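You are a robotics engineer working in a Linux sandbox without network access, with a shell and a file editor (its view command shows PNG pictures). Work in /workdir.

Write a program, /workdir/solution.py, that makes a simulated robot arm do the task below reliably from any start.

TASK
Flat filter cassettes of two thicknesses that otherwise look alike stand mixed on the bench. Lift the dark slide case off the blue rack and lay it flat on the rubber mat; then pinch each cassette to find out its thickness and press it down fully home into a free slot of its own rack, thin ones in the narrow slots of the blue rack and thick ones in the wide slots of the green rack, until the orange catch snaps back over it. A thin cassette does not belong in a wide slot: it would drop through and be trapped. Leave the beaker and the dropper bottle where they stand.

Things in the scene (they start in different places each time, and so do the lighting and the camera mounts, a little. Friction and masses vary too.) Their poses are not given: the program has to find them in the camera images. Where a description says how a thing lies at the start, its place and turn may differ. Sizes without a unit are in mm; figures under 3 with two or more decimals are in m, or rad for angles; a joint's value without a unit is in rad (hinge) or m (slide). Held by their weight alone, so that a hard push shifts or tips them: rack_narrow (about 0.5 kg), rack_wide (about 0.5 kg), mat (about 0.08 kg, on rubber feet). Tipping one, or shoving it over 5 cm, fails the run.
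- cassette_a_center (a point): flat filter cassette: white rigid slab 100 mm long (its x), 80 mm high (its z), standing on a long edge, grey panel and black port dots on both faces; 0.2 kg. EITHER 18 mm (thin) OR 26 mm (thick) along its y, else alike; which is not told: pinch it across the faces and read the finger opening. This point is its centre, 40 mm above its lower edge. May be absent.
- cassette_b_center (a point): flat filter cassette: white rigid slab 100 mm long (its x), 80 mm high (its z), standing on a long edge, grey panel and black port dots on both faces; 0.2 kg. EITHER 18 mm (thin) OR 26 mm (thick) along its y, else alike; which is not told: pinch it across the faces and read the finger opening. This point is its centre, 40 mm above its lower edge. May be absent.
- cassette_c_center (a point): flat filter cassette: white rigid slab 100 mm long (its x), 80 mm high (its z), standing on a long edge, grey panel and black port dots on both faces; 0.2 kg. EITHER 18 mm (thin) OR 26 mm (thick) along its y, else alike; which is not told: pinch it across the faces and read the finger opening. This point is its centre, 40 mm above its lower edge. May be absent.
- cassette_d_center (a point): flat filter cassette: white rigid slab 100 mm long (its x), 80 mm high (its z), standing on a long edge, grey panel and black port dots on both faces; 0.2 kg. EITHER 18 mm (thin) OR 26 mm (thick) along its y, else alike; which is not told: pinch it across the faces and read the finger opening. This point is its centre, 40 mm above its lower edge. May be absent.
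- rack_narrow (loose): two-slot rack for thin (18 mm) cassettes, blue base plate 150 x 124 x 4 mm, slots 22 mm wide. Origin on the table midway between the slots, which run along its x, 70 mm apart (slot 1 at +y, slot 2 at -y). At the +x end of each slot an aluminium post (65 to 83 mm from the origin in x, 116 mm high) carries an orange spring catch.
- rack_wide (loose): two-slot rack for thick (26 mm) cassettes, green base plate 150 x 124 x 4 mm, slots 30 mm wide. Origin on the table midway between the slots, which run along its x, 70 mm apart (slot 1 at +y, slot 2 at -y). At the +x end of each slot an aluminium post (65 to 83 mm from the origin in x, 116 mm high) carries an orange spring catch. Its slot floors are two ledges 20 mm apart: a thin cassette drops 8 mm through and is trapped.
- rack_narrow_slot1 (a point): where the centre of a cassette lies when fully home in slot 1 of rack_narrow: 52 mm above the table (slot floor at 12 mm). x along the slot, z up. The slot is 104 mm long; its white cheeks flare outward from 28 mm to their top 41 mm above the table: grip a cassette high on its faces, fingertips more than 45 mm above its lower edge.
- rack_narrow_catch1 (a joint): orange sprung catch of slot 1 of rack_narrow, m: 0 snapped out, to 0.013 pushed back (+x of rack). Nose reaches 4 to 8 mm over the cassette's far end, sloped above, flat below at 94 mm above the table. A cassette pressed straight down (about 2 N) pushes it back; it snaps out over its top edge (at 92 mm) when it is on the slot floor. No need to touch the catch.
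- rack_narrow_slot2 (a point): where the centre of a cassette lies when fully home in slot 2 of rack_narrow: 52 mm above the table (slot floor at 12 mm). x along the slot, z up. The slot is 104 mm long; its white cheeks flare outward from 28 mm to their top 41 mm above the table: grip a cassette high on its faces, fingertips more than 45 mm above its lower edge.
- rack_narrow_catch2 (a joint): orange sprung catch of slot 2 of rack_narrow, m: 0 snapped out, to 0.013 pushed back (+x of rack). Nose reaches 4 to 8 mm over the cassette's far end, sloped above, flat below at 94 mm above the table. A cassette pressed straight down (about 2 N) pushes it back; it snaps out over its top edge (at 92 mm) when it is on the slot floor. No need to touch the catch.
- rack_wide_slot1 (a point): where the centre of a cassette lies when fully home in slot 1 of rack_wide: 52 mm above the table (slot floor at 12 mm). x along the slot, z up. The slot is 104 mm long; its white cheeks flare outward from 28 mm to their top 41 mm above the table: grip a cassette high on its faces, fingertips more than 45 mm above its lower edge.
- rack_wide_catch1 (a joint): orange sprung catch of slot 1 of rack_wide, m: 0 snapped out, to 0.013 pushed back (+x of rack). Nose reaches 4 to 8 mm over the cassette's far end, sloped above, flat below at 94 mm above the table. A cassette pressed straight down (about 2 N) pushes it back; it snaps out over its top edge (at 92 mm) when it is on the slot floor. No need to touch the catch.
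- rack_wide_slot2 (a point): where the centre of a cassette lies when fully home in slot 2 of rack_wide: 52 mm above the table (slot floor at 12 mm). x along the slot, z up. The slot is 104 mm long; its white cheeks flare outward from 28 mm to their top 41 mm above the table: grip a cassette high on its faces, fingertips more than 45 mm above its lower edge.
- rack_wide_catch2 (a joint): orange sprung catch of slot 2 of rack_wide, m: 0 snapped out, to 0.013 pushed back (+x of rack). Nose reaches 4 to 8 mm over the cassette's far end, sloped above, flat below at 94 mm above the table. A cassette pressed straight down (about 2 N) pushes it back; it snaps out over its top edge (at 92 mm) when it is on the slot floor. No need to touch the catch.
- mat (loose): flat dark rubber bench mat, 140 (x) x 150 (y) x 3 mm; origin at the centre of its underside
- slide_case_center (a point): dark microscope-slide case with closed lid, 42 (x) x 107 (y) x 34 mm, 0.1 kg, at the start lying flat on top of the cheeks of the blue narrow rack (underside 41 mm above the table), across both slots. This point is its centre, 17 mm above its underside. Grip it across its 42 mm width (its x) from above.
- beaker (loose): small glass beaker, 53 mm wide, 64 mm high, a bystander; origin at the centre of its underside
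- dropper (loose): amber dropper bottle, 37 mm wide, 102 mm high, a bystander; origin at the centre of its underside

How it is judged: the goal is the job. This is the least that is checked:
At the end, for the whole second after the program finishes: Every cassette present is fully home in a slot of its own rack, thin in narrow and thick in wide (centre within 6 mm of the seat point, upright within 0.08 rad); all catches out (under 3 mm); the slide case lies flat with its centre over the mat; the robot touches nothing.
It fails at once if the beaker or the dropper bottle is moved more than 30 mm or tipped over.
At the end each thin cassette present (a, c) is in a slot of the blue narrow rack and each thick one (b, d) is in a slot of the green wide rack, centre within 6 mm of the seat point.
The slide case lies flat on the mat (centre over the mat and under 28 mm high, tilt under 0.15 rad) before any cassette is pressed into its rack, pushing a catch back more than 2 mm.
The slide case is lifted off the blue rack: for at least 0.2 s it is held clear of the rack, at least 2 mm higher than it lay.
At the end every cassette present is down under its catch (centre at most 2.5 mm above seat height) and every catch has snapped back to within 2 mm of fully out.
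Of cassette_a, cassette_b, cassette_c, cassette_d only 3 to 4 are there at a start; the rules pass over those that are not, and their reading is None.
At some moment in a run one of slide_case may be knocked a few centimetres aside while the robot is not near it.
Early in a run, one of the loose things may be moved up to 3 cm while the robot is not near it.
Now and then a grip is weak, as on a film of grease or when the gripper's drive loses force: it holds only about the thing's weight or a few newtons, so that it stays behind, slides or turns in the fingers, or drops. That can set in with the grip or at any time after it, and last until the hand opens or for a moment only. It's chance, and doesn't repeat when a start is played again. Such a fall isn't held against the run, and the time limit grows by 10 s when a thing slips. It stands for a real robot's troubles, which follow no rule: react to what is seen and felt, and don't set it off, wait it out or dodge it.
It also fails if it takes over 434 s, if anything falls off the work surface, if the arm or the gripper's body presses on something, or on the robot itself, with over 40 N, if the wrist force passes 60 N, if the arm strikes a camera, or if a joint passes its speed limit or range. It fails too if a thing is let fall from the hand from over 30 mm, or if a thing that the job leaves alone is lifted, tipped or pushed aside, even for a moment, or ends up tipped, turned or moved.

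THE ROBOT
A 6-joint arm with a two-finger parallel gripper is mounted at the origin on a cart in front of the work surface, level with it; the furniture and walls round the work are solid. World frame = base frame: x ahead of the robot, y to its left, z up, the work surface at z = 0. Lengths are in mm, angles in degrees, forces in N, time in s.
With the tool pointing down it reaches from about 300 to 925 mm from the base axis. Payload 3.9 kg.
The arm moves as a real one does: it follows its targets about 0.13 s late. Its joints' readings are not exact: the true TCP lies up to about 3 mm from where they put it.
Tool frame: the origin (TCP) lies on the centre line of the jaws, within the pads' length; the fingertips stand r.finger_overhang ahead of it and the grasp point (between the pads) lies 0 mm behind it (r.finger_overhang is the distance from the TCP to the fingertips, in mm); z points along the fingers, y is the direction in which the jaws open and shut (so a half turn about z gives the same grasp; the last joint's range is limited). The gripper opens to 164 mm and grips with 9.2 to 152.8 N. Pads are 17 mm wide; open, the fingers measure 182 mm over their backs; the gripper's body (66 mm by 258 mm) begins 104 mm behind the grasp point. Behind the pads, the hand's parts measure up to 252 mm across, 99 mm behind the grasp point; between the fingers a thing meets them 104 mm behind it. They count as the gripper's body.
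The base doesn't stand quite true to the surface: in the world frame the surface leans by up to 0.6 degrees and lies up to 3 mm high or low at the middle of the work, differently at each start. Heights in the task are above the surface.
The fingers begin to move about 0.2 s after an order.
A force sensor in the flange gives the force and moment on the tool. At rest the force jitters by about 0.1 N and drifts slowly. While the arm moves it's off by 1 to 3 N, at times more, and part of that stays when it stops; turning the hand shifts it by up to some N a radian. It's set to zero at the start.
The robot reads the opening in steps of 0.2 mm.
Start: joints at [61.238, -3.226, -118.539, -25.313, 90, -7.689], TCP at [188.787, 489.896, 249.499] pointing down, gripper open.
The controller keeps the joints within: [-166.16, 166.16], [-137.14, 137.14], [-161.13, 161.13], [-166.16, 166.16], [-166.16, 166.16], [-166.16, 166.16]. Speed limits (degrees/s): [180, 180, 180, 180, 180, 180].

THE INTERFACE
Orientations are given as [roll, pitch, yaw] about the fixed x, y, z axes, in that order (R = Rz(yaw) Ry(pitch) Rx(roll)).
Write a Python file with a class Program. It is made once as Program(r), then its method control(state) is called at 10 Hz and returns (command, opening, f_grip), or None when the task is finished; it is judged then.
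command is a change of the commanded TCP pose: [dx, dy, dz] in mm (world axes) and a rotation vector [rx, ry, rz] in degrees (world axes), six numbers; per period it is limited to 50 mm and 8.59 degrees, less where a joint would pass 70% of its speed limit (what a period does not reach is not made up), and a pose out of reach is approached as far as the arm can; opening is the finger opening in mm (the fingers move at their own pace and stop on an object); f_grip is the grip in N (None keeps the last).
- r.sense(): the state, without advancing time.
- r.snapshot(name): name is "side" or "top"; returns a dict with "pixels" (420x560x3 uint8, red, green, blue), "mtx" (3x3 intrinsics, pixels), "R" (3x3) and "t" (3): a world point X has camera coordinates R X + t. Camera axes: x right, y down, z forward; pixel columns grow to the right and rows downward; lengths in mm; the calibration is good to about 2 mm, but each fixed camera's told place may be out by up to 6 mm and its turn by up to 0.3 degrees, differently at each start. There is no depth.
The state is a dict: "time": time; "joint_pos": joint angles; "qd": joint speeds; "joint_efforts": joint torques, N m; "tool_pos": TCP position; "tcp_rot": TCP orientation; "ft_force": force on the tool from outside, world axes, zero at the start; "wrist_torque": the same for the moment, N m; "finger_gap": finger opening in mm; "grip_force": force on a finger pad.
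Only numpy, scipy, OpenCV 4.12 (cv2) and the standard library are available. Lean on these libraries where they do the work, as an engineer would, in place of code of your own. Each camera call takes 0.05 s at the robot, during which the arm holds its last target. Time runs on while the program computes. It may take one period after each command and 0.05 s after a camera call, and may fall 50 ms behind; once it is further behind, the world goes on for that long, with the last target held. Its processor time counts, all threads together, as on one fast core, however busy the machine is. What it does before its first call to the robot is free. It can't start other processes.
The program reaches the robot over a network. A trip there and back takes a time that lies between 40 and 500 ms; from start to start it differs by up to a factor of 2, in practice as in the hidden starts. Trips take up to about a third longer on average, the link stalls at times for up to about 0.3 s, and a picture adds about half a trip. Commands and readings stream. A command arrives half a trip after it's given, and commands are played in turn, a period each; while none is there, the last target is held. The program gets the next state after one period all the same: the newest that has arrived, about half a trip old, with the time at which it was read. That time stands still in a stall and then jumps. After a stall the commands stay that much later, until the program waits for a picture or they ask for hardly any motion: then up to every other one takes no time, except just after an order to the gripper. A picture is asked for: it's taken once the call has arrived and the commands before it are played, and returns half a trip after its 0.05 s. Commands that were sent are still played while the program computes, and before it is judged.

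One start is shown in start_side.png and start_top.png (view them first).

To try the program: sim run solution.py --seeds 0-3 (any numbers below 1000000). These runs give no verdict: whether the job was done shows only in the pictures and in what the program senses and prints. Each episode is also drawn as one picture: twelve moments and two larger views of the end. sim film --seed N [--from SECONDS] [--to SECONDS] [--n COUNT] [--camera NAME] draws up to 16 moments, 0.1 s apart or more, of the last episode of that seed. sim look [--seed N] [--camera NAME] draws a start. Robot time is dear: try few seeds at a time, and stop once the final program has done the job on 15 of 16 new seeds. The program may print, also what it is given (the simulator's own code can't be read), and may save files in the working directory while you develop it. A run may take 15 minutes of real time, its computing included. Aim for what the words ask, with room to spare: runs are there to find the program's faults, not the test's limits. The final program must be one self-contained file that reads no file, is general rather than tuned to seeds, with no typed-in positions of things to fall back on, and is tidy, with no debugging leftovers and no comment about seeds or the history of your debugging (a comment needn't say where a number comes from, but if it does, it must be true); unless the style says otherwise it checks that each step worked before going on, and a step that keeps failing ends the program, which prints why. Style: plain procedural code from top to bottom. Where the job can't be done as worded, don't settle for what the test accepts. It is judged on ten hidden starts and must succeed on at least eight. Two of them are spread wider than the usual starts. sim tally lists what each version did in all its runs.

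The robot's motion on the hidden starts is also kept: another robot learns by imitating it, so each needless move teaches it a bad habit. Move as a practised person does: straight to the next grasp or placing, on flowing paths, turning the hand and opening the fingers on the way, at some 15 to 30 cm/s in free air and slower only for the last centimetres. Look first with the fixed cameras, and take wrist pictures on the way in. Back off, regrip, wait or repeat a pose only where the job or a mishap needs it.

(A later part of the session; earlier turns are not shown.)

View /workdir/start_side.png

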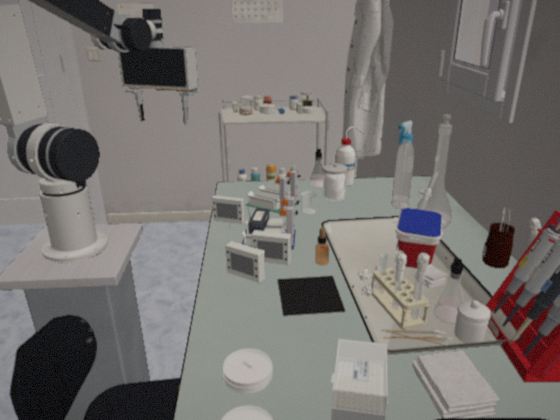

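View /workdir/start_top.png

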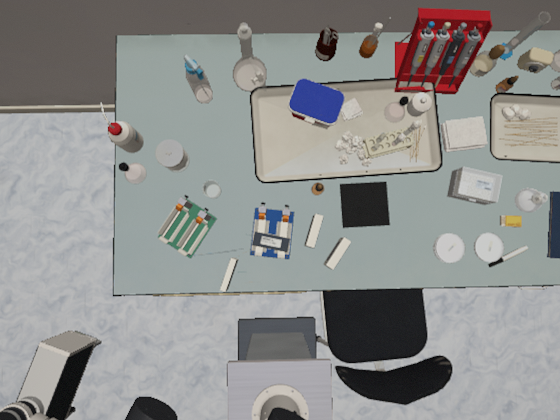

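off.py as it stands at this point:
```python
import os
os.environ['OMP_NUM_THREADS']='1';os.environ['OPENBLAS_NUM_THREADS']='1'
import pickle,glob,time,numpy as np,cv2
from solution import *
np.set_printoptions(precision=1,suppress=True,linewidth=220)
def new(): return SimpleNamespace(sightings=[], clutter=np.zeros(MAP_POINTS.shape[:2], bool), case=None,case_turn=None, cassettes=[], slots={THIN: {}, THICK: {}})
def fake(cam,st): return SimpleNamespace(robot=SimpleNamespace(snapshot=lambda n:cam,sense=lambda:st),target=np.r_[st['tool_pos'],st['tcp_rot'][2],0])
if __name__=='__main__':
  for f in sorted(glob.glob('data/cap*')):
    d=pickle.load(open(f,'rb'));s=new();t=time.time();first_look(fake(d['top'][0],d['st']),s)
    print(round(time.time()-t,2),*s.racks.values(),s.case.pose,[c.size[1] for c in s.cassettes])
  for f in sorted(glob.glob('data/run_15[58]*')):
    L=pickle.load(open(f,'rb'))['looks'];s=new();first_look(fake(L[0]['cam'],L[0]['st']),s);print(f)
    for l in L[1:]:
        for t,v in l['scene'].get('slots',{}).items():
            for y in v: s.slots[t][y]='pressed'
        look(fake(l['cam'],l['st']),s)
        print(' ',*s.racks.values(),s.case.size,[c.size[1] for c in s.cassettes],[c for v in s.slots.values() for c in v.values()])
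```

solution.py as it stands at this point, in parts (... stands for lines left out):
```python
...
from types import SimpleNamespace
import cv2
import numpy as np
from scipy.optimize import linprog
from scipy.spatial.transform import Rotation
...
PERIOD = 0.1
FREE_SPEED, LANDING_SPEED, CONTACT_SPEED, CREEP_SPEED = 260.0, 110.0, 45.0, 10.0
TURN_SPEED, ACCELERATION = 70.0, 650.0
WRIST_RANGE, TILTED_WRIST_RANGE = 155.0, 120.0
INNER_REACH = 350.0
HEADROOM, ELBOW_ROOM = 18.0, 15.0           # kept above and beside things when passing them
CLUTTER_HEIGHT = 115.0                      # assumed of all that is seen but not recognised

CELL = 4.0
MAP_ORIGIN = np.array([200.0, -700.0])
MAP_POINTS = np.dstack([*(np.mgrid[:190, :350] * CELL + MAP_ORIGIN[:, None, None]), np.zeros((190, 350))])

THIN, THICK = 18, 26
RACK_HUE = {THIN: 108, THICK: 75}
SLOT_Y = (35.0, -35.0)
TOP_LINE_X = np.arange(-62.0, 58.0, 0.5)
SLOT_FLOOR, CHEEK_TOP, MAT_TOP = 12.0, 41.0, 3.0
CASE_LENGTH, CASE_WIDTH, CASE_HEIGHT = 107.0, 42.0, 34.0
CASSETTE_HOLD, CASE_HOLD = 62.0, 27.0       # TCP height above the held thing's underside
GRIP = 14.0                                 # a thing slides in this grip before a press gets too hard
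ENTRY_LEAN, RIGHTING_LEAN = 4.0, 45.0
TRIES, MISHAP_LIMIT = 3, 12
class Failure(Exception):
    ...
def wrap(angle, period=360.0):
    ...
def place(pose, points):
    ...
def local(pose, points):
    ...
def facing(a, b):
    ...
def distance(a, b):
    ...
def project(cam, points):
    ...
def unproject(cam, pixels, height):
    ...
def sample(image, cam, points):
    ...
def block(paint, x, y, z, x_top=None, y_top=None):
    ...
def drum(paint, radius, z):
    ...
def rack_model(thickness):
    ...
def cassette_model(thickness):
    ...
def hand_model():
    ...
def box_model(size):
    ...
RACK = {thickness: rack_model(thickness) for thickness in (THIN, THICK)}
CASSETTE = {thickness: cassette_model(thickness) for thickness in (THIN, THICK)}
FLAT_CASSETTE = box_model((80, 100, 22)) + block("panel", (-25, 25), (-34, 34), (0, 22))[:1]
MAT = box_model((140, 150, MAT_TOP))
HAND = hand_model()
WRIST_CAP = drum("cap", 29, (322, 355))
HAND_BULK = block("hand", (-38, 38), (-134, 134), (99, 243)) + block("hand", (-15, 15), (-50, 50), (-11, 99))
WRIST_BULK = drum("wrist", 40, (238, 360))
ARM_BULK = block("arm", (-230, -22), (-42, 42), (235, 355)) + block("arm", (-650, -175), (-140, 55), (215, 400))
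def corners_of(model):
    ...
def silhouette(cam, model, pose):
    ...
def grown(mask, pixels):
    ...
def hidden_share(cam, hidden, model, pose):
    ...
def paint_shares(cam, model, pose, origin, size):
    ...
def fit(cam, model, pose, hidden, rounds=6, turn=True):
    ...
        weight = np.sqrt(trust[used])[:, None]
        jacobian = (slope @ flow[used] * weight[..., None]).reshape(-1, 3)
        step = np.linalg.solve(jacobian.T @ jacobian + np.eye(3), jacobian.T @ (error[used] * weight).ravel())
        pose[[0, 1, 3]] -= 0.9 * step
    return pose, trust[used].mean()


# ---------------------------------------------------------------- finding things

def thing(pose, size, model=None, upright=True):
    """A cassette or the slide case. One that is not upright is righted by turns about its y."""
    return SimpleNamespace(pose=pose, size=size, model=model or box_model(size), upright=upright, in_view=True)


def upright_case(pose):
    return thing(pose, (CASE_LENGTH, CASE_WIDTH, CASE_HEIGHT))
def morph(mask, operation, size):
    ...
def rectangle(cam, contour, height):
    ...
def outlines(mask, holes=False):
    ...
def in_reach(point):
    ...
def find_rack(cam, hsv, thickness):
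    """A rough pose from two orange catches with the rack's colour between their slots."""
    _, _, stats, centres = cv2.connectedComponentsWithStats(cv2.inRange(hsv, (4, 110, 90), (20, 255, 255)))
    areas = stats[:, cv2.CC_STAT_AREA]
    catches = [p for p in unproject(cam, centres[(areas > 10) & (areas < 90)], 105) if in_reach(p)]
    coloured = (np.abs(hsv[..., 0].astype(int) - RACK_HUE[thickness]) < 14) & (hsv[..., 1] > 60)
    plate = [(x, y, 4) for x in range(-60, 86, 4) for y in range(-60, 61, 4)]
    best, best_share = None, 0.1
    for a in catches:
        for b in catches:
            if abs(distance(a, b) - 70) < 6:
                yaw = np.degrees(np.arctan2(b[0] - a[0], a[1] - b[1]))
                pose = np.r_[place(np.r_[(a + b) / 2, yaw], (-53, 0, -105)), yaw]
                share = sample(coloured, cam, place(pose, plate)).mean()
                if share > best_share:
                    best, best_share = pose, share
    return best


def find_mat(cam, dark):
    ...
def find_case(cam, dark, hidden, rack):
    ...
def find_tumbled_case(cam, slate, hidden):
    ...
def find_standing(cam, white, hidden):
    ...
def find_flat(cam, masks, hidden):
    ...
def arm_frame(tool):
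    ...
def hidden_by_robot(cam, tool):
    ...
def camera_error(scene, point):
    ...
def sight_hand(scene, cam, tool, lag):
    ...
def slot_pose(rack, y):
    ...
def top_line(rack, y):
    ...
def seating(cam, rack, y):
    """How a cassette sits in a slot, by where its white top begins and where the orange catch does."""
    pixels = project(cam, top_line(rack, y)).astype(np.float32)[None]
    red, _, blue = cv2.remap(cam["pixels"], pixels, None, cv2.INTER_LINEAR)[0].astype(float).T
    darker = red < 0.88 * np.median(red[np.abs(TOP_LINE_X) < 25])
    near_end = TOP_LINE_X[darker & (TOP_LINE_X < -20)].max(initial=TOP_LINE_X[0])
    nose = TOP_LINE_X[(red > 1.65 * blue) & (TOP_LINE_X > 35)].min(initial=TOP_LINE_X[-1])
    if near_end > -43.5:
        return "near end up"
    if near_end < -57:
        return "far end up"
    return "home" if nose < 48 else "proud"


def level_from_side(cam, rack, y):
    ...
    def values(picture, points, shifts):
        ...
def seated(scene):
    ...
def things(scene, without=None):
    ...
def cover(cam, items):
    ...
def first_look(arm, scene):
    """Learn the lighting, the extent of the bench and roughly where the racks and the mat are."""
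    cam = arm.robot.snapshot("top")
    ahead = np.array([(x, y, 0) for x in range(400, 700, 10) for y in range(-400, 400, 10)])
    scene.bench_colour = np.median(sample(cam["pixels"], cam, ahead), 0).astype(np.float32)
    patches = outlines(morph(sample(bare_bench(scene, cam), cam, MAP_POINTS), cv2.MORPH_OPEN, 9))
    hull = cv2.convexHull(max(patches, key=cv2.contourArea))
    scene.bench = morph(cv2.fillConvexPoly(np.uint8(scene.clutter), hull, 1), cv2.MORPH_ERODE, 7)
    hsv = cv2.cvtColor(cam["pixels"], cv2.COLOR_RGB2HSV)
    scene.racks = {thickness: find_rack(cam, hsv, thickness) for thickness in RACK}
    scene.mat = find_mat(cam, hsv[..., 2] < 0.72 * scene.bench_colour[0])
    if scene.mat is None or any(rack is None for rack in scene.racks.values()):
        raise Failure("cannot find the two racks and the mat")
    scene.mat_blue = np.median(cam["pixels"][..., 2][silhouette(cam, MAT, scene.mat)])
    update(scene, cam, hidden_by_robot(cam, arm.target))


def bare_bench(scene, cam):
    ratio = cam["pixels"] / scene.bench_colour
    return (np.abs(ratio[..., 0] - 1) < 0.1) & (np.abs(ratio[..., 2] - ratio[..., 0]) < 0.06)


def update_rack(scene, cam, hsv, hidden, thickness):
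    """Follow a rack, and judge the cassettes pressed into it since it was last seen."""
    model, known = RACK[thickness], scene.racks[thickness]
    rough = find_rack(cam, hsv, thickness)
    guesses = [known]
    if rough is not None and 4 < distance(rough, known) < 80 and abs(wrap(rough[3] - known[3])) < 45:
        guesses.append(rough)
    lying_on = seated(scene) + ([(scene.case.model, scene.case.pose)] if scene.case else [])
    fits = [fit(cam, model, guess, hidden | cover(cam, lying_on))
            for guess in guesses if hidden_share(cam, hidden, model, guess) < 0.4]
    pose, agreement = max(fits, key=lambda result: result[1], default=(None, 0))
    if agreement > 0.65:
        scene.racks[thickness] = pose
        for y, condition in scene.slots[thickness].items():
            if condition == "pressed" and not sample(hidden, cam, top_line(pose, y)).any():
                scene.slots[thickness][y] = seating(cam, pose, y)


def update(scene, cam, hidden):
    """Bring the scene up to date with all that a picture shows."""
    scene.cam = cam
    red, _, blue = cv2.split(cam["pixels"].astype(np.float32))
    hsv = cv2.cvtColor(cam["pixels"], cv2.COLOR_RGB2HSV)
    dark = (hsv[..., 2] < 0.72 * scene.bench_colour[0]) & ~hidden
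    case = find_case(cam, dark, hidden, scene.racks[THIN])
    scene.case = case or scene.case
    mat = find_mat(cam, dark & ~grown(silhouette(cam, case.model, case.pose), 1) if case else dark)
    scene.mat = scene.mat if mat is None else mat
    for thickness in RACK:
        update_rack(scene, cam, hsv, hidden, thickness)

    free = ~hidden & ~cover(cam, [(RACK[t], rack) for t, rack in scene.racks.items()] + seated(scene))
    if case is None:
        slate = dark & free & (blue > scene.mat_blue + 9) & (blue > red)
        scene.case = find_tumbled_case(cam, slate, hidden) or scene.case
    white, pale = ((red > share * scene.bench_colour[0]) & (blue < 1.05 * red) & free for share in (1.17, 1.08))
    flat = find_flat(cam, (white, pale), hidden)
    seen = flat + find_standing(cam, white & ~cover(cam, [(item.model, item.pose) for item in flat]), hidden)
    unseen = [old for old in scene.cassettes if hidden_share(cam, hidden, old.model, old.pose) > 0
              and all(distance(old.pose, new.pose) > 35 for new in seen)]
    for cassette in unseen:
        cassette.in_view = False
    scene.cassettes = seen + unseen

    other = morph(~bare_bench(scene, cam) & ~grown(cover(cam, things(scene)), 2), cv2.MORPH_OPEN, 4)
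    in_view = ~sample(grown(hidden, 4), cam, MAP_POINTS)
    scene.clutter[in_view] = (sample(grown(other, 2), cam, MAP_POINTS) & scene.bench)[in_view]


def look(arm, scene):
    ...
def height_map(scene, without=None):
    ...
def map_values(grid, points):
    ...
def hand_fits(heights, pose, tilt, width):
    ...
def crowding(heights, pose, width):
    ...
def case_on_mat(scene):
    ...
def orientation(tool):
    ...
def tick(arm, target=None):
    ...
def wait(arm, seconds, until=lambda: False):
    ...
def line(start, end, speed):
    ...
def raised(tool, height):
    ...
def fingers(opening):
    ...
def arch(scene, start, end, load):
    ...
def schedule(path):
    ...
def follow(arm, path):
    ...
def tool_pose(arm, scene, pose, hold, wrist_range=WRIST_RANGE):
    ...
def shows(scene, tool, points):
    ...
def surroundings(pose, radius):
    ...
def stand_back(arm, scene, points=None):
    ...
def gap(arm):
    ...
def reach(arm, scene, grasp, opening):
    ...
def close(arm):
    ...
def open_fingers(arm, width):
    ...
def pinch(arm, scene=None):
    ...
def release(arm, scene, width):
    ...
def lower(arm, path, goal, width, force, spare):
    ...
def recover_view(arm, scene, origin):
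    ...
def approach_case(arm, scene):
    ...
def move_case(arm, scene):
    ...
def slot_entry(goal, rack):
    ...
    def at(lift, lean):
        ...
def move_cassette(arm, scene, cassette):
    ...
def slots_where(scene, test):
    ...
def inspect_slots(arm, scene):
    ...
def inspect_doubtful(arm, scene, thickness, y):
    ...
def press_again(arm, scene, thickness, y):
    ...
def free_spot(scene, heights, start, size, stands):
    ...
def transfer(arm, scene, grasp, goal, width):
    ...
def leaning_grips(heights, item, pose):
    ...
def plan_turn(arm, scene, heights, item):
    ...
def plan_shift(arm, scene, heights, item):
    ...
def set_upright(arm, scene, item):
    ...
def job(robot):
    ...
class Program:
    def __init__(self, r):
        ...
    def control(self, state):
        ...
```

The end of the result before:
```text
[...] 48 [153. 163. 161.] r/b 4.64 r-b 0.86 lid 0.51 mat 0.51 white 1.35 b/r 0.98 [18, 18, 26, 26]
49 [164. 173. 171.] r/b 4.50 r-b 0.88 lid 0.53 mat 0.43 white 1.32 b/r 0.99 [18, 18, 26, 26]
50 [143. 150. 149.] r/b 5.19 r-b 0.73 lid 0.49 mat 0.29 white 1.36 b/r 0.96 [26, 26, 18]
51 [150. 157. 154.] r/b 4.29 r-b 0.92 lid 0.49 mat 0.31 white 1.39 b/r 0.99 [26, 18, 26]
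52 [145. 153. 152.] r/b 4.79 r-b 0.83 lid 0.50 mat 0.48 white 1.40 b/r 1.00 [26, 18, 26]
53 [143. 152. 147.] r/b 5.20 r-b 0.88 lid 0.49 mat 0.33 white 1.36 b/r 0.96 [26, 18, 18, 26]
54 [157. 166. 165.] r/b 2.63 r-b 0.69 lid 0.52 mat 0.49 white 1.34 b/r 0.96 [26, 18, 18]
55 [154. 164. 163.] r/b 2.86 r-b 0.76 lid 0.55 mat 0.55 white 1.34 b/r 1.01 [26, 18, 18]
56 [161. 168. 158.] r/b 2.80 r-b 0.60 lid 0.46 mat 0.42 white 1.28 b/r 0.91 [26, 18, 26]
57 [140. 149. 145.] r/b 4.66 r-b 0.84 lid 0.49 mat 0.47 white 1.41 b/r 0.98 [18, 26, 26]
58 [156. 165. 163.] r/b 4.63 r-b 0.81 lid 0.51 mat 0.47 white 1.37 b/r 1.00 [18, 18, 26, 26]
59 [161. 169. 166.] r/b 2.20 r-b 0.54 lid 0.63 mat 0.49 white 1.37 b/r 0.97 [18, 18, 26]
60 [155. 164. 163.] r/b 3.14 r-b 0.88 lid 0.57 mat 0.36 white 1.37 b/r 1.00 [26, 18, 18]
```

```bash
cd /workdir && python3 - <<'E'
from off import *
d=pickle.load(open(sorted(glob.glob('data/cap*'))[20],'rb'));px=d['top'][0]['pixels']
print('catch',px[186:194,264],'\nlid',px[213:219,264],px[208:213,294],'\nplate',px[190,276],px[195,276],px[226,277])
for f in sorted(glob.glob('data/run_1[5-8]*')):
    L=pickle.load(open(f,'rb'))['looks'];out=None
    for l in L[1:]:
        s=SimpleNamespace(**l['scene']);cam=l['cam']
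        if not hasattr(s.case,'pose'):continue
        if s.case.pose[2]<=3 and hidden_share(cam,hidden_by_robot(cam,l['target']),s.case.model,s.case.pose)==0:
            if s.case.upright: P=[(x,y,34) for x in (-45,-40,40,45) for y in (-12,0,12)]
            else: P=[(x,y,s.case.size[2]) for x in (-8,0,8) for y in (-40,0,40)]
            lid=np.median(sample(cam['pixels'],cam,place(s.case.pose,P)),0)
            m=np.median(sample(cam['pixels'],cam,place(s.mat,[(x,y,3) for x in (-35,35) for y in (-40,0,40)])),0)
            o=(f[-8:-4],s.case.upright,s.case.size[2])
            if o!=out:print(*o,s.bench_colour,lid,m,s.mat[:2])
            out=o
for f in sorted(glob.glob('data/cap*')):
    d=pickle.load(open(f,'rb'));cam=d['top'][0];s=new()
    try:first_look(fake(cam,d['st']),s)
    except Failure: continue
    p=cam['pixels'][silhouette(cam,MAT,s.mat)].astype(int);p=p[(p[:,0]<110)&(p[:,0]>=np.median(p[:,0]))]
    lid=np.median(sample(cam['pixels'],cam,place(s.case.pose,[(x,y,34) for x in (-45,-40,40,45) for y in (-12,0,12)])),0)
    print('%.0f/%.0f'%((p[:,2]-p[:,0]).mean(),lid[2]-lid[0]),end=' ')
E
```

```text
catch [[165 127 107]
 [193 138 102]
 [173 124  98]
 [153 115  95]
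 [144 111  94]
 [141 108  92]
 [144 109  91]
 [141 125 116]] 
lid [[100 103 105]
 [ 99 103 105]
 [101 104 105]
 [100 102 105]
 [ 98 102 104]
 [ 98 102 104]] [[84 86 91]
 [86 88 91]
 [85 88 92]
 [84 87 91]
 [84 89 93]] 
plate [ 93 110 143] [ 92 110 142] [ 79 104 143]
9114 True 34.0 [142. 150. 149.] [69.5 73.5 78.5] [54. 55. 55.] [602.8  23.8]
9443 True 34.0 [151. 160. 158.] [73. 77. 82.] [53.  54.  54.5] [ 595.7 -104.7]
7450 True 34.0 [145. 153. 150.] [59.  63.  69.5] [28.  27.5 26.5] [605.4 282. ]
7362 True 34.0 [142. 150. 149.] [69. 74. 78.] [52.5 55.  54.5] [602.9  23.8]
5867 True 34.0 [164. 170. 166.] [71. 74. 80.] [38.5 36.  34.5] [535.4 342. ]
9873 True 34.0 [149. 158. 156.] [76. 80. 86.] [56.  58.5 58.5] [561.6 395.1]
2880 True 34.0 [157. 167. 165.] [65. 70. 77.] [35. 34. 34.] [491.7 363.4]
2733 True 34.0 [159. 166. 161.] [67.  71.  76.5] [34.5 34.  32. ] [ 541.1 -357.2]
5970 True 34.0 [141. 150. 150.] [71.  76.  81.5] [50.  53.  52.5] [ 527.3 -384.4]
2980 True 34.0 [157. 167. 165.] [65.5 71.  78. ] [33.5 33.  34. ] [491.7 363.4]
8152 True 34.0 [141. 150. 150.] [71.  76.  81.5] [48.  51.5 51. ] [ 527.  -384.1]
8152 False 42.0 [141. 150. 150.] [72. 78. 82.] [49.5 52.5 52. ] [ 527.  -384.1]
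8152 True 34.0 [141. 150. 150.] [72. 77. 83.] [50. 53. 52.] [ 527.  -384.1]
9108 True 34.0 [159. 166. 161.] [68.5 71.  77.5] [35.  34.5 32. ] [ 541.1 -357.2]
9108 False 34.0 [159. 166. 161.] [66. 70. 76.] [35.5 34.5 33. ] [ 548.6 -358.3]
9108 False 42.0 [159. 166. 161.] [67. 71. 76.] [34.5 33.  32. ] [ 548.6 -358.3]
9108 False 34.0 [159. 166. 161.] [65. 70. 73.] [34.  32.5 32. ] [ 548.6 -358.3]
9108 False 42.0 [159. 166. 161.] [67. 70. 75.] [35.5 34.5 32.5] [ 548.6 -358.3]
8635 True 34.0 [150. 157. 153.] [63. 65. 71.] [32.5 32.5 31. ] [450.5 387.7]
3763 True 34.0 [157. 164. 161.] [75.5 78.  83. ] [53.  51.5 51. ] [631.4 -48.6]
5922 True 34.0 [159. 166. 161.] [65.5 69.  74. ] [34. 33. 32.] [ 542.5 -358.3]
5922 False 42.0 [159. 166. 161.] [67. 70. 75.] [34.  33.5 31.5] [ 542.4 -358.4]
5922 True 34.0 [159. 166. 161.] [65.5 69.5 74. ] [34.5 34.  32. ] [ 542.4 -358.4]
6050 True 34.0 [157. 164. 161.] [75.5 78.  83. ] [53.  51.5 51. ] [631.4 -48.6]
-2/8 -1/10 0/12 0/13 -1/10 0/10 2/10 1/14 -1/10 0/11 -1/8 0/10 1/10 -1/9 -3/11 3/10 0/12 3/10 -2/10 4/13 4/10 -0/11 2/11 -2/10 0/12 -0/11 -0/11 -1/11 -0/10 0/11 -0/8 -2/9 1/12 2/12 1/8 3/10 3/9 -0/10 -1/11 -1/11 -1/11 -0/10 1/8 2/11 0/13 1/10 -1/9 -1/11 -1/13 0/10 -2/10 -0/12 -1/8 1/13 1/12 -5/3 1/9 0/12 1/8 1/11
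```

```bash
cd /workdir && cp solution.py v5.py && python3 - <<'E'
s=open('solution.py').read()
def rep(a,b,n=1):
    global s
    assert s.count(a)==n,(a,s.count(a))
    s=s.replace(a,b)
rep('''    """A rough pose from two orange catches with the rack's colour between their slots."""
    _, _, stats, centres = cv2.connectedComponentsWithStats(cv2.inRange(hsv, (4, 110, 90), (20, 255, 255)))
''','''    """A rough pose from two orange catches with the rack's colour between their slots."""
    hue, chroma = hsv[..., 0].astype(int), hsv[..., 1] / 255 * hsv[..., 2]
    _, _, stats, centres = cv2.connectedComponentsWithStats(np.uint8((np.abs(hue - 12) < 9) & (chroma > 38)))
''')
rep('''(np.abs(hsv[..., 0].astype(int) - RACK_HUE[thickness]) < 14) & (hsv[..., 1] > 60)''','''(np.abs(hue - RACK_HUE[thickness]) < 14) & (chroma > 28)''')
rep('''hsv[..., 2] < 0.72 * scene.bench_colour[0]''','''hsv[..., 2] < DARK * scene.bench_colour[0]''',2)
rep('''RACK_HUE = {THIN: 108, THICK: 75}
''','''RACK_HUE = {THIN: 108, THICK: 75}
DARK = 0.78                                 # of the bench's brightness: the mat and the case, even in glare
''')
rep('''    nose = TOP_LINE_X[(red > 1.65 * blue) & (TOP_LINE_X > 35)].min(initial=TOP_LINE_X[-1])
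''','''    orange = (red - blue - np.median(red - blue)) * (TOP_LINE_X > 35)
    nose = TOP_LINE_X[orange > max(0.5 * orange.max(), 20)].min(initial=TOP_LINE_X[-1])
''')
rep('''    scene.mat_blue = np.median(cam["pixels"][..., 2][silhouette(cam, MAT, scene.mat)])
''','''    scene.mat_blueness = np.median(blueness(cam)[silhouette(cam, MAT, scene.mat)])
''')
rep('''dark & free & (blue > scene.mat_blue + 9) & (blue > red)''','''dark & free & (blueness(cam) > scene.mat_blueness + 5)''')
rep('''def update_rack(''','''def blueness(cam):
    return cv2.blur(cam["pixels"][..., 2].astype(np.float32) - cam["pixels"][..., 0], (3, 3))


def update_rack(''')
rep('''# ---------------------------------------------------------------- finding things
''','''# ---------------------------------------------------------------- finding things
# Glare adds grey to a colour, so colours are told by differences between channels.
''')
open('solution.py','w').write(s)
E
cat > cmp.py <<'E'
from off import *
import v5, solution as S
for n,f in enumerate(sorted(glob.glob('data/cap*'))):
    d=pickle.load(open(f,'rb'));cam=d['top'][0];s=new();o=new()
    try:first_look(fake(cam,d['st']),s)
    except Failure as e:print(n,'NEW FAIL',e);continue
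    hsv=cv2.cvtColor(cam['pixels'],cv2.COLOR_RGB2HSV)
    rough=max(distance(find_rack(cam,hsv,t),s.racks[t]) for t in s.racks)
    hue, chroma = hsv[..., 0].astype(int), hsv[..., 1] / 255 * hsv[..., 2]
    _,_,st,c=cv2.connectedComponentsWithStats(np.uint8((np.abs(hue - 12) < 9) & (chroma > 38)));P=unproject(cam,c,105)
    ar=[st[1:,4][np.argmin(np.hypot(*(P[1:]-place(r,(53,y,0)))[:,:2].T))] for r in s.racks.values() for y in SLOT_Y]
    try:v5.first_look(fake(cam,d['st']),o)
    except v5.Failure as e:print(n,'old fail',s.racks,s.case.pose,len(s.cassettes),ar,rough);continue
    print(n,'rough %.1f'%rough,min(ar),max(ar),'d %.1f %.1f %.1f %.1f'%(max(np.abs(s.racks[t]-o.racks[t]).max() for t in s.racks),np.abs(s.mat-o.mat).max(),distance(s.case.pose,o.case.pose),abs(wrap(s.case.pose[3]-o.case.pose[3],180))),len(s.cassettes)-len(o.cassettes),end=' | ' if n%3<2 else '\n')
E
python3 cmp.py
cat > cmp2.py <<'E'
from off import *
import v5, solution as S, collections
C=collections.Counter();N=[]
for f in sorted(glob.glob('data/run_1[5-8]*')):
    D=pickle.load(open(f,'rb'));L=D['looks']
    s=new();o=new();c0=D.get('first',L[0]['cam']);st0=D['ticks'][0][3] if 'first' in D and D['ticks'] else L[0]['st']
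    try: first_look(fake(c0,st0),s);v5.first_look(fake(c0,st0),o)
    except Exception as e: print(f,e,'first' in D);continue
    for k,l in enumerate(L):
        for sc in (s,o):
            sc.case=None
            for t,v in l['scene'].get('slots',{}).items():
                sc.slots[t]={y:'pressed' for y in v}
        look(fake(l['cam'],l['st']),s);v5.look(fake(l['cam'],l['st']),o)
        a,b=[(x.case.size if x.case else None) for x in (s,o)]
        if a!=b or (a and distance(s.case.pose,o.case.pose)>2): print(f[-8:-4],k,'case',a,b,s.case and s.case.pose,o.case and o.case.pose)
        if distance(s.mat,o.mat)>2.5: print(f[-8:-4],k,'mat',s.mat,o.mat)
        for t in s.slots:
            for y in s.slots[t]:
                C[s.slots[t][y],o.slots[t][y]]+=1
                if s.slots[t][y]!='pressed':
                    cam=l['cam'];red,_,blue=cv2.remap(cam["pixels"],project(cam, top_line(s.racks[t], y)).astype(np.float32)[None],None,1)[0].astype(float).T
                    orange = (red - blue - np.median(red - blue)) * (TOP_LINE_X > 35)
                    N.append((s.slots[t][y],TOP_LINE_X[orange > max(0.5 * orange.max(), 20)].min(initial=58),TOP_LINE_X[(red > 1.65 * blue) & (TOP_LINE_X > 35)].min(initial=58)))
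print(C)
for k in set(n[0] for n in N):
    a=np.array([n[1:] for n in N if n[0]==k]);print(k,a.min(0),np.median(a,0),a.max(0))
E
python3 cmp2.py
```

```text
0 rough 2.3 41 47 d 0.0 0.3 0.0 0.0 0 | 1 rough 1.9 43 49 d 0.0 0.2 0.6 0.0 0 | 2 rough 1.9 36 41 d 0.1 1.7 0.2 0.0 0
3 rough 1.8 36 52 d 0.0 0.0 0.5 0.0 0 | 4 rough 1.4 42 48 d 0.1 0.5 0.0 0.0 0 | 5 rough 2.4 43 49 d 0.0 0.1 0.2 0.0 0
6 rough 2.0 37 46 d 0.1 0.0 0.4 0.7 0 | 7 rough 1.4 41 50 d 0.1 0.0 0.2 0.7 0 | 8 rough 1.3 38 45 d 0.1 0.2 0.6 0.6 0
9 rough 1.7 39 43 d 0.0 0.3 0.3 0.0 0 | 10 rough 1.7 38 47 d 0.0 0.7 0.3 0.0 0 | 11 rough 2.1 42 43 d 0.0 0.3 0.7 3.5 0
12 rough 1.8 42 46 d 0.2 1.5 0.0 0.3 0 | 13 rough 1.4 39 42 d 0.0 1.0 0.0 0.0 0 | 14 rough 1.0 43 47 d 0.1 0.4 0.5 0.8 0
15 rough 2.8 38 49 d 0.0 0.5 0.1 0.0 0 | 16 rough 2.3 41 42 d 0.0 1.3 0.2 0.0 0 | 17 rough 2.1 41 43 d 0.1 0.2 0.4 0.8 0
18 rough 1.5 42 46 d 0.2 0.2 0.3 0.0 0 | 19 rough 1.3 36 42 d 0.0 0.3 0.2 0.4 0 | 20 old fail {18: array([612.9,   7. ,   0. ,   7.6]), 26: array([511. , 397.8,   0. , -14.8])} [593.6   6.9  41.  102.9] 3 [np.int32(31), np.int32(38), np.int32(43), np.int32(44)] 2.283386752946976
21 rough 2.4 37 40 d 0.0 0.3 0.4 0.7 0 | 22 rough 1.7 36 45 d 0.0 0.1 0.3 0.0 0 | 23 rough 2.5 33 43 d 0.0 0.1 0.5 1.5 0
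24 rough 1.3 41 48 d 0.1 1.6 0.3 0.0 0 | 25 rough 1.3 40 53 d 0.0 0.5 0.0 0.0 0 | 26 rough 3.0 36 46 d 0.0 1.0 0.0 0.0 0
27 rough 2.0 41 50 d 0.1 0.3 0.3 1.2 0 | 28 rough 2.7 43 48 d 0.1 0.4 0.2 0.0 0 | 29 rough 0.9 42 48 d 0.0 0.3 1.1 3.0 0
30 rough 2.2 41 48 d 0.0 0.3 0.2 0.0 0 | 31 rough 2.8 38 48 d 0.1 0.4 0.3 1.6 0 | 32 rough 1.4 41 47 d 0.0 0.5 0.2 0.0 0
33 rough 0.7 40 47 d 0.1 0.1 0.0 0.0 0 | 34 rough 1.6 40 46 d 0.0 0.1 0.3 0.0 0 | 35 rough 1.6 37 41 d 0.0 0.2 0.3 0.0 0
36 rough 1.1 39 44 d 0.0 0.3 0.5 0.0 0 | 37 rough 1.3 39 42 d 0.0 0.3 0.3 0.9 0 | 38 rough 2.2 43 46 d 0.0 0.3 0.2 1.3 0
39 rough 2.5 40 43 d 0.0 0.1 0.0 0.0 0 | 40 rough 2.1 40 49 d 0.0 0.2 0.5 0.0 0 | 41 rough 2.3 40 44 d 0.0 0.0 0.0 0.0 0
42 rough 2.1 43 46 d 0.1 0.4 0.4 0.0 0 | 43 rough 2.2 39 49 d 0.0 0.1 0.0 1.0 0 | 44 rough 2.2 37 44 d 0.1 0.4 0.5 0.8 0
45 rough 2.6 38 44 d 0.1 0.3 0.9 3.3 0 | 46 rough 1.9 41 44 d 0.0 1.4 0.2 0.0 0 | 47 rough 1.2 38 46 d 0.0 0.1 0.3 1.0 0
48 rough 1.8 43 51 d 0.0 0.2 0.0 0.0 0 | 49 rough 2.4 36 46 d 0.0 0.7 0.2 0.8 0 | 50 rough 2.0 38 43 d 0.1 0.3 0.4 0.1 0
51 rough 2.2 38 44 d 0.1 0.1 0.2 0.0 0 | 52 rough 2.2 41 45 d 0.0 0.2 0.7 1.5 0 | 53 rough 1.5 40 51 d 0.0 1.4 0.0 0.0 0
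54 rough 1.7 43 47 d 0.2 0.2 0.0 0.0 0 | 55 rough 2.1 46 50 d 0.0 1.3 0.3 1.6 0 | 56 rough 1.9 42 47 d 0.0 0.4 0.2 0.0 0
57 rough 1.7 41 45 d 0.0 0.2 0.3 0.6 0 | 58 rough 1.6 42 46 d 0.0 0.2 0.2 0.0 0 | 59 rough 2.4 37 42 d 0.1 0.3 0.6 2.7 0
60 rough 1.5 41 51 d 0.1 0.3 0.2 0.5 0 | 9443 3 case (107.0, 42.0, 34.0) (107.0, 42.0, 34.0) [ 598.3 -104.7    3.    88.9] [ 596.8 -103.2    3.    88.9]
9108 12 case (34.0, 107.0, 42.0) (42.0, 107.0, 34.0) [ 516.4 -220.     0.   255.6] [ 516.7 -219.5    0.   256.3]
6050 8 mat [632.9 -49.9   0.   -0.4] [629.8 -48.4   0.   -0.4]
6050 9 mat [632.9 -49.9   0.   -0.4] [629.8 -48.4   0.   -0.4]
6050 10 mat [632.9 -49.9   0.   -0.4] [629.8 -48.4   0.   -0.4]
6050 11 mat [632.9 -49.9   0.   -0.4] [629.8 -48.4   0.   -0.4]
6050 12 mat [632.9 -49.9   0.   -0.4] [629.8 -48.4   0.   -0.4]
6050 13 mat [632.9 -50.    0.   -0.4] [629.8 -48.4   0.   -0.4]
Counter({('home', 'home'): 236, ('pressed', 'pressed'): 105, ('near end up', 'near end up'): 2, ('proud', 'home'): 1})
proud [48.5 47. ] [48.5 47. ] [48.5 47. ]
near end up [46.5 46.5] [46.8 46.8] [47. 47.]
home [44.5 44.5] [46. 46.] [47.5 47. ]
```

```bash
cd /workdir && cat > cmp3.py <<'E'
from off import *
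import collections
H=collections.Counter()
for f in sorted(glob.glob('data/run_1[5-8]*')):
    D=pickle.load(open(f,'rb'));L=D['looks']
    s=new();c0=D.get('first',L[0]['cam']);st0=D['ticks'][0][3] if 'first' in D and D['ticks'] else L[0]['st']
    first_look(fake(c0,st0),s)
    for k,l in enumerate(L):
        for t,v in l['scene'].get('slots',{}).items(): s.slots[t]={y:'pressed' for y in v}
        look(fake(l['cam'],l['st']),s)
        for t in s.slots:
            for y in s.slots[t]:
                if s.slots[t][y]!='pressed':
                    cam=l['cam'];red,_,blue=cv2.remap(cam["pixels"],project(cam, top_line(s.racks[t], y)).astype(np.float32)[None],None,1)[0].astype(float).T
                    orange = (red - blue - np.median(red - blue)) * (TOP_LINE_X > 35)
                    n=TOP_LINE_X[orange > max(0.5 * orange.max(), 20)].min(initial=58);H[n]+=1
                    if n>=47.5: print(f[-8:-4],k,t,y,s.slots[t][y],n,s.racks[t],orange[-34::2])
print(sorted(H.items()))
E
python3 cmp3.py
```

```text
4572 6 18 -35.0 home 47.5 [433.8 346.3   0.   -2.4] [  1.   4.   7.  19.  33.  46.  63.  84. 101.  97.  95.  95. 104. 113. 121. 130. 139.]
4572 7 18 -35.0 home 47.5 [433.9 346.1   0.   -2.2] [  1.   5.   9.  23.  37.  49.  67.  86. 100.  97.  95.  97. 104. 113. 121. 130. 139.]
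4572 8 18 -35.0 home 47.5 [433.9 346.1   0.   -2.2] [  1.   5.   9.  23.  36.  49.  67.  84.  98.  95.  93.  94. 103. 111. 120. 129. 138.]
4572 9 18 -35.0 home 47.5 [433.9 346.1   0.   -2.2] [  1.   5.   9.  23.  36.  49.  67.  85.  99.  96.  93.  95. 103. 111. 120. 129. 138.]
4572 10 18 -35.0 home 47.5 [434.  346.    0.   -2.2] [  2.   6.  11.  24.  38.  52.  70.  89. 100.  98.  96.  99. 106. 113. 122. 133. 143.]
4572 10 26 35.0 proud 48.5 [ 527.6 -374.7    0.    26.8] [ -1.   0.   2.   5.  21.  36.  53.  70.  90. 109. 111. 112. 115. 121. 129. 135. 140.]
4572 11 26 35.0 home 47.5 [ 527.9 -374.2    0.    26.7] [  0.   1.   4.  11.  30.  50.  69.  85. 100. 112. 114. 116. 120. 128. 135. 141. 145.]
4572 12 18 -35.0 home 47.5 [434.7 345.5   0.   -2.2] [  2.   4.  11.  19.  27.  47.  69.  89.  92.  95.  98. 105. 112. 119. 126. 134. 142.]
4572 12 26 35.0 home 47.5 [ 528.  -374.1    0.    26.8] [ -1.   1.   4.  12.  33.  50.  67.  85. 101. 112. 114. 116. 120. 126. 133. 139. 145.]
[(np.float64(44.5), 2), (np.float64(45.0), 19), (np.float64(45.5), 51), (np.float64(46.0), 75), (np.float64(46.5), 68), (np.float64(47.0), 15), (np.float64(47.5), 8), (np.float64(48.5), 1)]
```

```bash
cd /workdir && sed -i 's/max(0.5 \* orange.max(), 20)/max(0.38 * orange.max(), 20)/' solution.py cmp3.py && python3 cmp3.py && python3 - <<'E'
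from off import *
# sensitivity of the first look to extra glare, dimming and tint
import collections
rng=np.random.default_rng(0);C=collections.Counter()
for n,f in enumerate(sorted(glob.glob('data/cap*'))):
    d=pickle.load(open(f,'rb'));cam=d['top'][0];o=new();first_look(fake(cam,d['st']),o)
    for name,g in (('dim',lambda p:p*0.8),('bright',lambda p:p*1.15),('warm',lambda p:p*[1.03,1,.95]),('cool',lambda p:p*[.98,1,1.02]),('haze',lambda p:p*.9+18)):
        c=dict(cam,pixels=np.uint8(g(cam['pixels'].astype(float)).clip(0,255)));s=new()
        try:first_look(fake(c,d['st']),s)
        except Failure as e:C[name,'racks/mat']+=1;continue
        if s.case is None:C[name,'case']+=1
        elif len(s.cassettes)!=len(o.cassettes):C[name,'cassettes']+=1
        else:C[name,'ok']+=1
print(sorted(C.items()))
E
```

```text
4572 10 26 35.0 home 47.5 [ 527.6 -374.7    0.    26.8] [ -1.   0.   2.   5.  21.  36.  53.  70.  90. 109. 111. 112. 115. 121. 129. 135. 140.]
[(np.float64(44.0), 4), (np.float64(44.5), 21), (np.float64(45.0), 68), (np.float64(45.5), 65), (np.float64(46.0), 60), (np.float64(46.5), 20), (np.float64(47.5), 1)]
[(('bright', 'ok'), 61), (('cool', 'cassettes'), 4), (('cool', 'ok'), 57), (('dim', 'ok'), 60), (('dim', 'racks/mat'), 1), (('haze', 'ok'), 61), (('warm', 'ok'), 61)]
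```

```bash
cd /workdir && python3 - <<'E'
s=open('solution.py').read()
def rep(a,b,n=1):
    global s
    assert s.count(a)==n,(a,s.count(a))
    s=s.replace(a,b)
rep('(chroma > 38)','(chroma > 32)')
rep('''    red, _, blue = cv2.split(cam["pixels"].astype(np.float32))
''','''    red, _, blue = cv2.split(cam["pixels"] / scene.bench_colour)
''')
rep('''((red > share * scene.bench_colour[0]) & (blue < 1.05 * red) & free for share in (1.17, 1.08))''','''((red > brightness) & (blue < 1.02 * red) & free for brightness in (1.17, 1.08))''')
rep('''# Glare adds grey to a colour, so colours are told by differences between channels.
''','''# Glare adds grey to a colour, so the coloured parts are told by differences between channels.
''')
open('solution.py','w').write(s)
E
python3 cmp.py | tr '|' '\n' | awk '{print $3,$4,$5,$7,$NF}' | sort -n | sed -n '1,3p;58,70p'; python3 cmp.py | tr '|' '\n' | awk '$NF!=0'
sed -i 's/        if distance(s.mat,o.mat)>2.5.*/        if sorted((c.upright,c.in_view) for c in s.cassettes)!=sorted((c.upright,c.in_view) for c in o.cassettes): print(f[-8:-4],k,"cass",[(c.pose,c.size) for c in s.cassettes],[(c.pose,c.size) for c in o.cassettes])/' cmp2.py; python3 cmp2.py; python3 - <<'E'
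from off import *
import collections
C=collections.Counter()
for n,f in enumerate(sorted(glob.glob('data/cap*'))):
    d=pickle.load(open(f,'rb'));cam=d['top'][0];o=new();first_look(fake(cam,d['st']),o)
    for name,g in (('dim',lambda p:p*0.8),('bright',lambda p:p*1.15),('warm',lambda p:p*[1.04,1,.93]),('cool',lambda p:p*[.96,1,1.04]),('haze',lambda p:p*.85+27)):
        c=dict(cam,pixels=np.uint8(g(cam['pixels'].astype(float)).clip(0,255)));s=new()
        try:first_look(fake(c,d['st']),s)
        except Failure as e:C[name,'racks/mat',n]+=1;continue
        if s.case is None:C[name,'case',n]+=1
        elif len(s.cassettes)!=len(o.cassettes):C[name,'cassettes',n]+=1
        elif max(distance(s.racks[t],o.racks[t]) for t in s.racks)>1:C[name,'rack off',n]+=1
        else:C[name,'ok']+=1
print(sorted(C.items()))
E
```

```text
     
fail {18: array([612.9, , 2.045669121399782
1.0 38 45 0.1 0
2.5 38 48 0.1 0
2.5 43 48 0.1 0
2.6 33 43 0.0 0
2.9 38 49 0.0 0
3.0 40 43 0.1 0
 20 old fail {18: array([612.9,   7. ,   0. ,   7.6]), 26: array([511.1, 397.8,   0. , -14.8])} [593.6   6.9  41.  102.9] 3 [np.int32(31), np.int32(38), np.int32(43), np.int32(44)] 2.045669121399782
 
9443 3 case (107.0, 42.0, 34.0) (107.0, 42.0, 34.0) [ 598.3 -104.7    3.    88.9] [ 596.8 -103.2    3.    88.9]
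9108 12 case (34.0, 107.0, 42.0) (42.0, 107.0, 34.0) [ 516.4 -220.     0.   255.6] [ 516.7 -219.5    0.   256.3]
Counter({('home', 'home'): 237, ('pressed', 'pressed'): 105, ('near end up', 'near end up'): 2})
near end up [46.5 46.5] [46.8 46.8] [47. 47.]
home [44.5 44.5] [46. 46.] [48.5 47. ]
[(('bright', 'ok'), 60), (('bright', 'rack off', 39), 1), (('cool', 'ok'), 61), (('dim', 'ok'), 60), (('dim', 'racks/mat', 17), 1), (('haze', 'ok'), 61), (('warm', 'ok'), 55), (('warm', 'rack off', 7), 1), (('warm', 'rack off', 10), 1), (('warm', 'racks/mat', 2), 1), (('warm', 'racks/mat', 14), 1), (('warm', 'racks/mat', 32), 1), (('warm', 'racks/mat', 56), 1)]
```

```bash
cd /workdir && python3 - <<'E'
s=open('solution.py').read()
def rep(a,b,n=1):
    global s
    assert s.count(a)==n,(a,s.count(a))
    s=s.replace(a,b)
rep('''    hue, chroma = hsv[..., 0].astype(int), hsv[..., 1] / 255 * hsv[..., 2]
    _, _, stats, centres = cv2.connectedComponentsWithStats(np.uint8((np.abs(hue - 12) < 9) & (chroma > 32)))
''','''    _, _, stats, centres = cv2.connectedComponentsWithStats(cv2.inRange(hsv, (3, 62, 70), (20, 255, 255)))
''')
rep('''(np.abs(hue - RACK_HUE[thickness]) < 14) & (chroma > 28)''','''(np.abs(hsv[..., 0].astype(int) - RACK_HUE[thickness]) < 16) & (hsv[..., 1] > 45)''')
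rep('''# Glare adds grey to a colour, so the coloured parts are told by differences between channels.
''','')
rep('''    """A rough pose from two orange catches with the rack's colour between their slots."""''','''    """A rough pose from two orange catches with the rack's colour between their slots; glare pales both."""''')
open('solution.py','w').write(s)
E
cat > sens.py <<'E'
from off import *
import collections
C=collections.Counter();R=[]
for n,f in enumerate(sorted(glob.glob('data/cap*'))):
    d=pickle.load(open(f,'rb'));cam=d['top'][0];o=new();first_look(fake(cam,d['st']),o)
    hsv=cv2.cvtColor(cam['pixels'],cv2.COLOR_RGB2HSV)
    _,_,st,c=cv2.connectedComponentsWithStats(cv2.inRange(hsv, (3, 62, 70), (20, 255, 255)));P=unproject(cam,c,105)
    ar=[st[1:,4][np.argmin(np.hypot(*(P[1:]-place(r,(53,y,0)))[:,:2].T))] for r in o.racks.values() for y in SLOT_Y]
    R.append((max(distance(find_rack(cam,hsv,t),o.racks[t]) for t in o.racks),min(ar),max(ar)))
    for name,g in (('dim',lambda p:p*0.8),('bright',lambda p:p*1.15),('warm',lambda p:p*[1.04,1,.93]),('cool',lambda p:p*[.96,1,1.04]),('haze',lambda p:p*.85+27)):
        c=dict(cam,pixels=np.uint8(g(cam['pixels'].astype(float)).clip(0,255)));s=new()
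        try:first_look(fake(c,d['st']),s)
        except Failure as e:C[name,'racks/mat',n]+=1;continue
        if s.case is None:C[name,'case',n]+=1
        elif len(s.cassettes)!=len(o.cassettes):C[name,'cassettes',n]+=1
        elif max(distance(s.racks[t],o.racks[t]) for t in s.racks)>1:C[name,'rack off',n,round(max(distance(s.racks[t],o.racks[t]) for t in s.racks),1)]+=1
        else:C[name,'ok']+=1
print(sorted(C.items()),np.min(R,0),np.max(R,0))
E
python3 sens.py; python3 cmp.py | tr '|' '\n' | awk '$NF!=0'; python3 cmp2.py
```

```text
[(('bright', 'ok'), 60), (('bright', 'rack off', 39, np.float64(2.2)), 1), (('cool', 'ok'), 61), (('dim', 'ok'), 61), (('haze', 'ok'), 61), (('warm', 'ok'), 61)] [ 0.9 34.  40. ] [ 2.8 45.  53. ]
 20 old fail {18: array([612.9,   7. ,   0. ,   7.6]), 26: array([511.1, 397.8,   0. , -14.8])} [593.6   6.9  41.  102.9] 3 [np.int32(31), np.int32(38), np.int32(43), np.int32(44)] 2.0600787603149477
 
9443 3 case (107.0, 42.0, 34.0) (107.0, 42.0, 34.0) [ 598.3 -104.7    3.    88.9] [ 596.8 -103.2    3.    88.9]
9108 12 case (34.0, 107.0, 42.0) (42.0, 107.0, 34.0) [ 516.4 -220.     0.   255.6] [ 516.7 -219.5    0.   256.3]
Counter({('home', 'home'): 237, ('pressed', 'pressed'): 105, ('near end up', 'near end up'): 2})
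home [44.5 44.5] [46. 46.] [48.5 47. ]
near end up [46.5 46.5] [46.8 46.8] [47. 47.]
```

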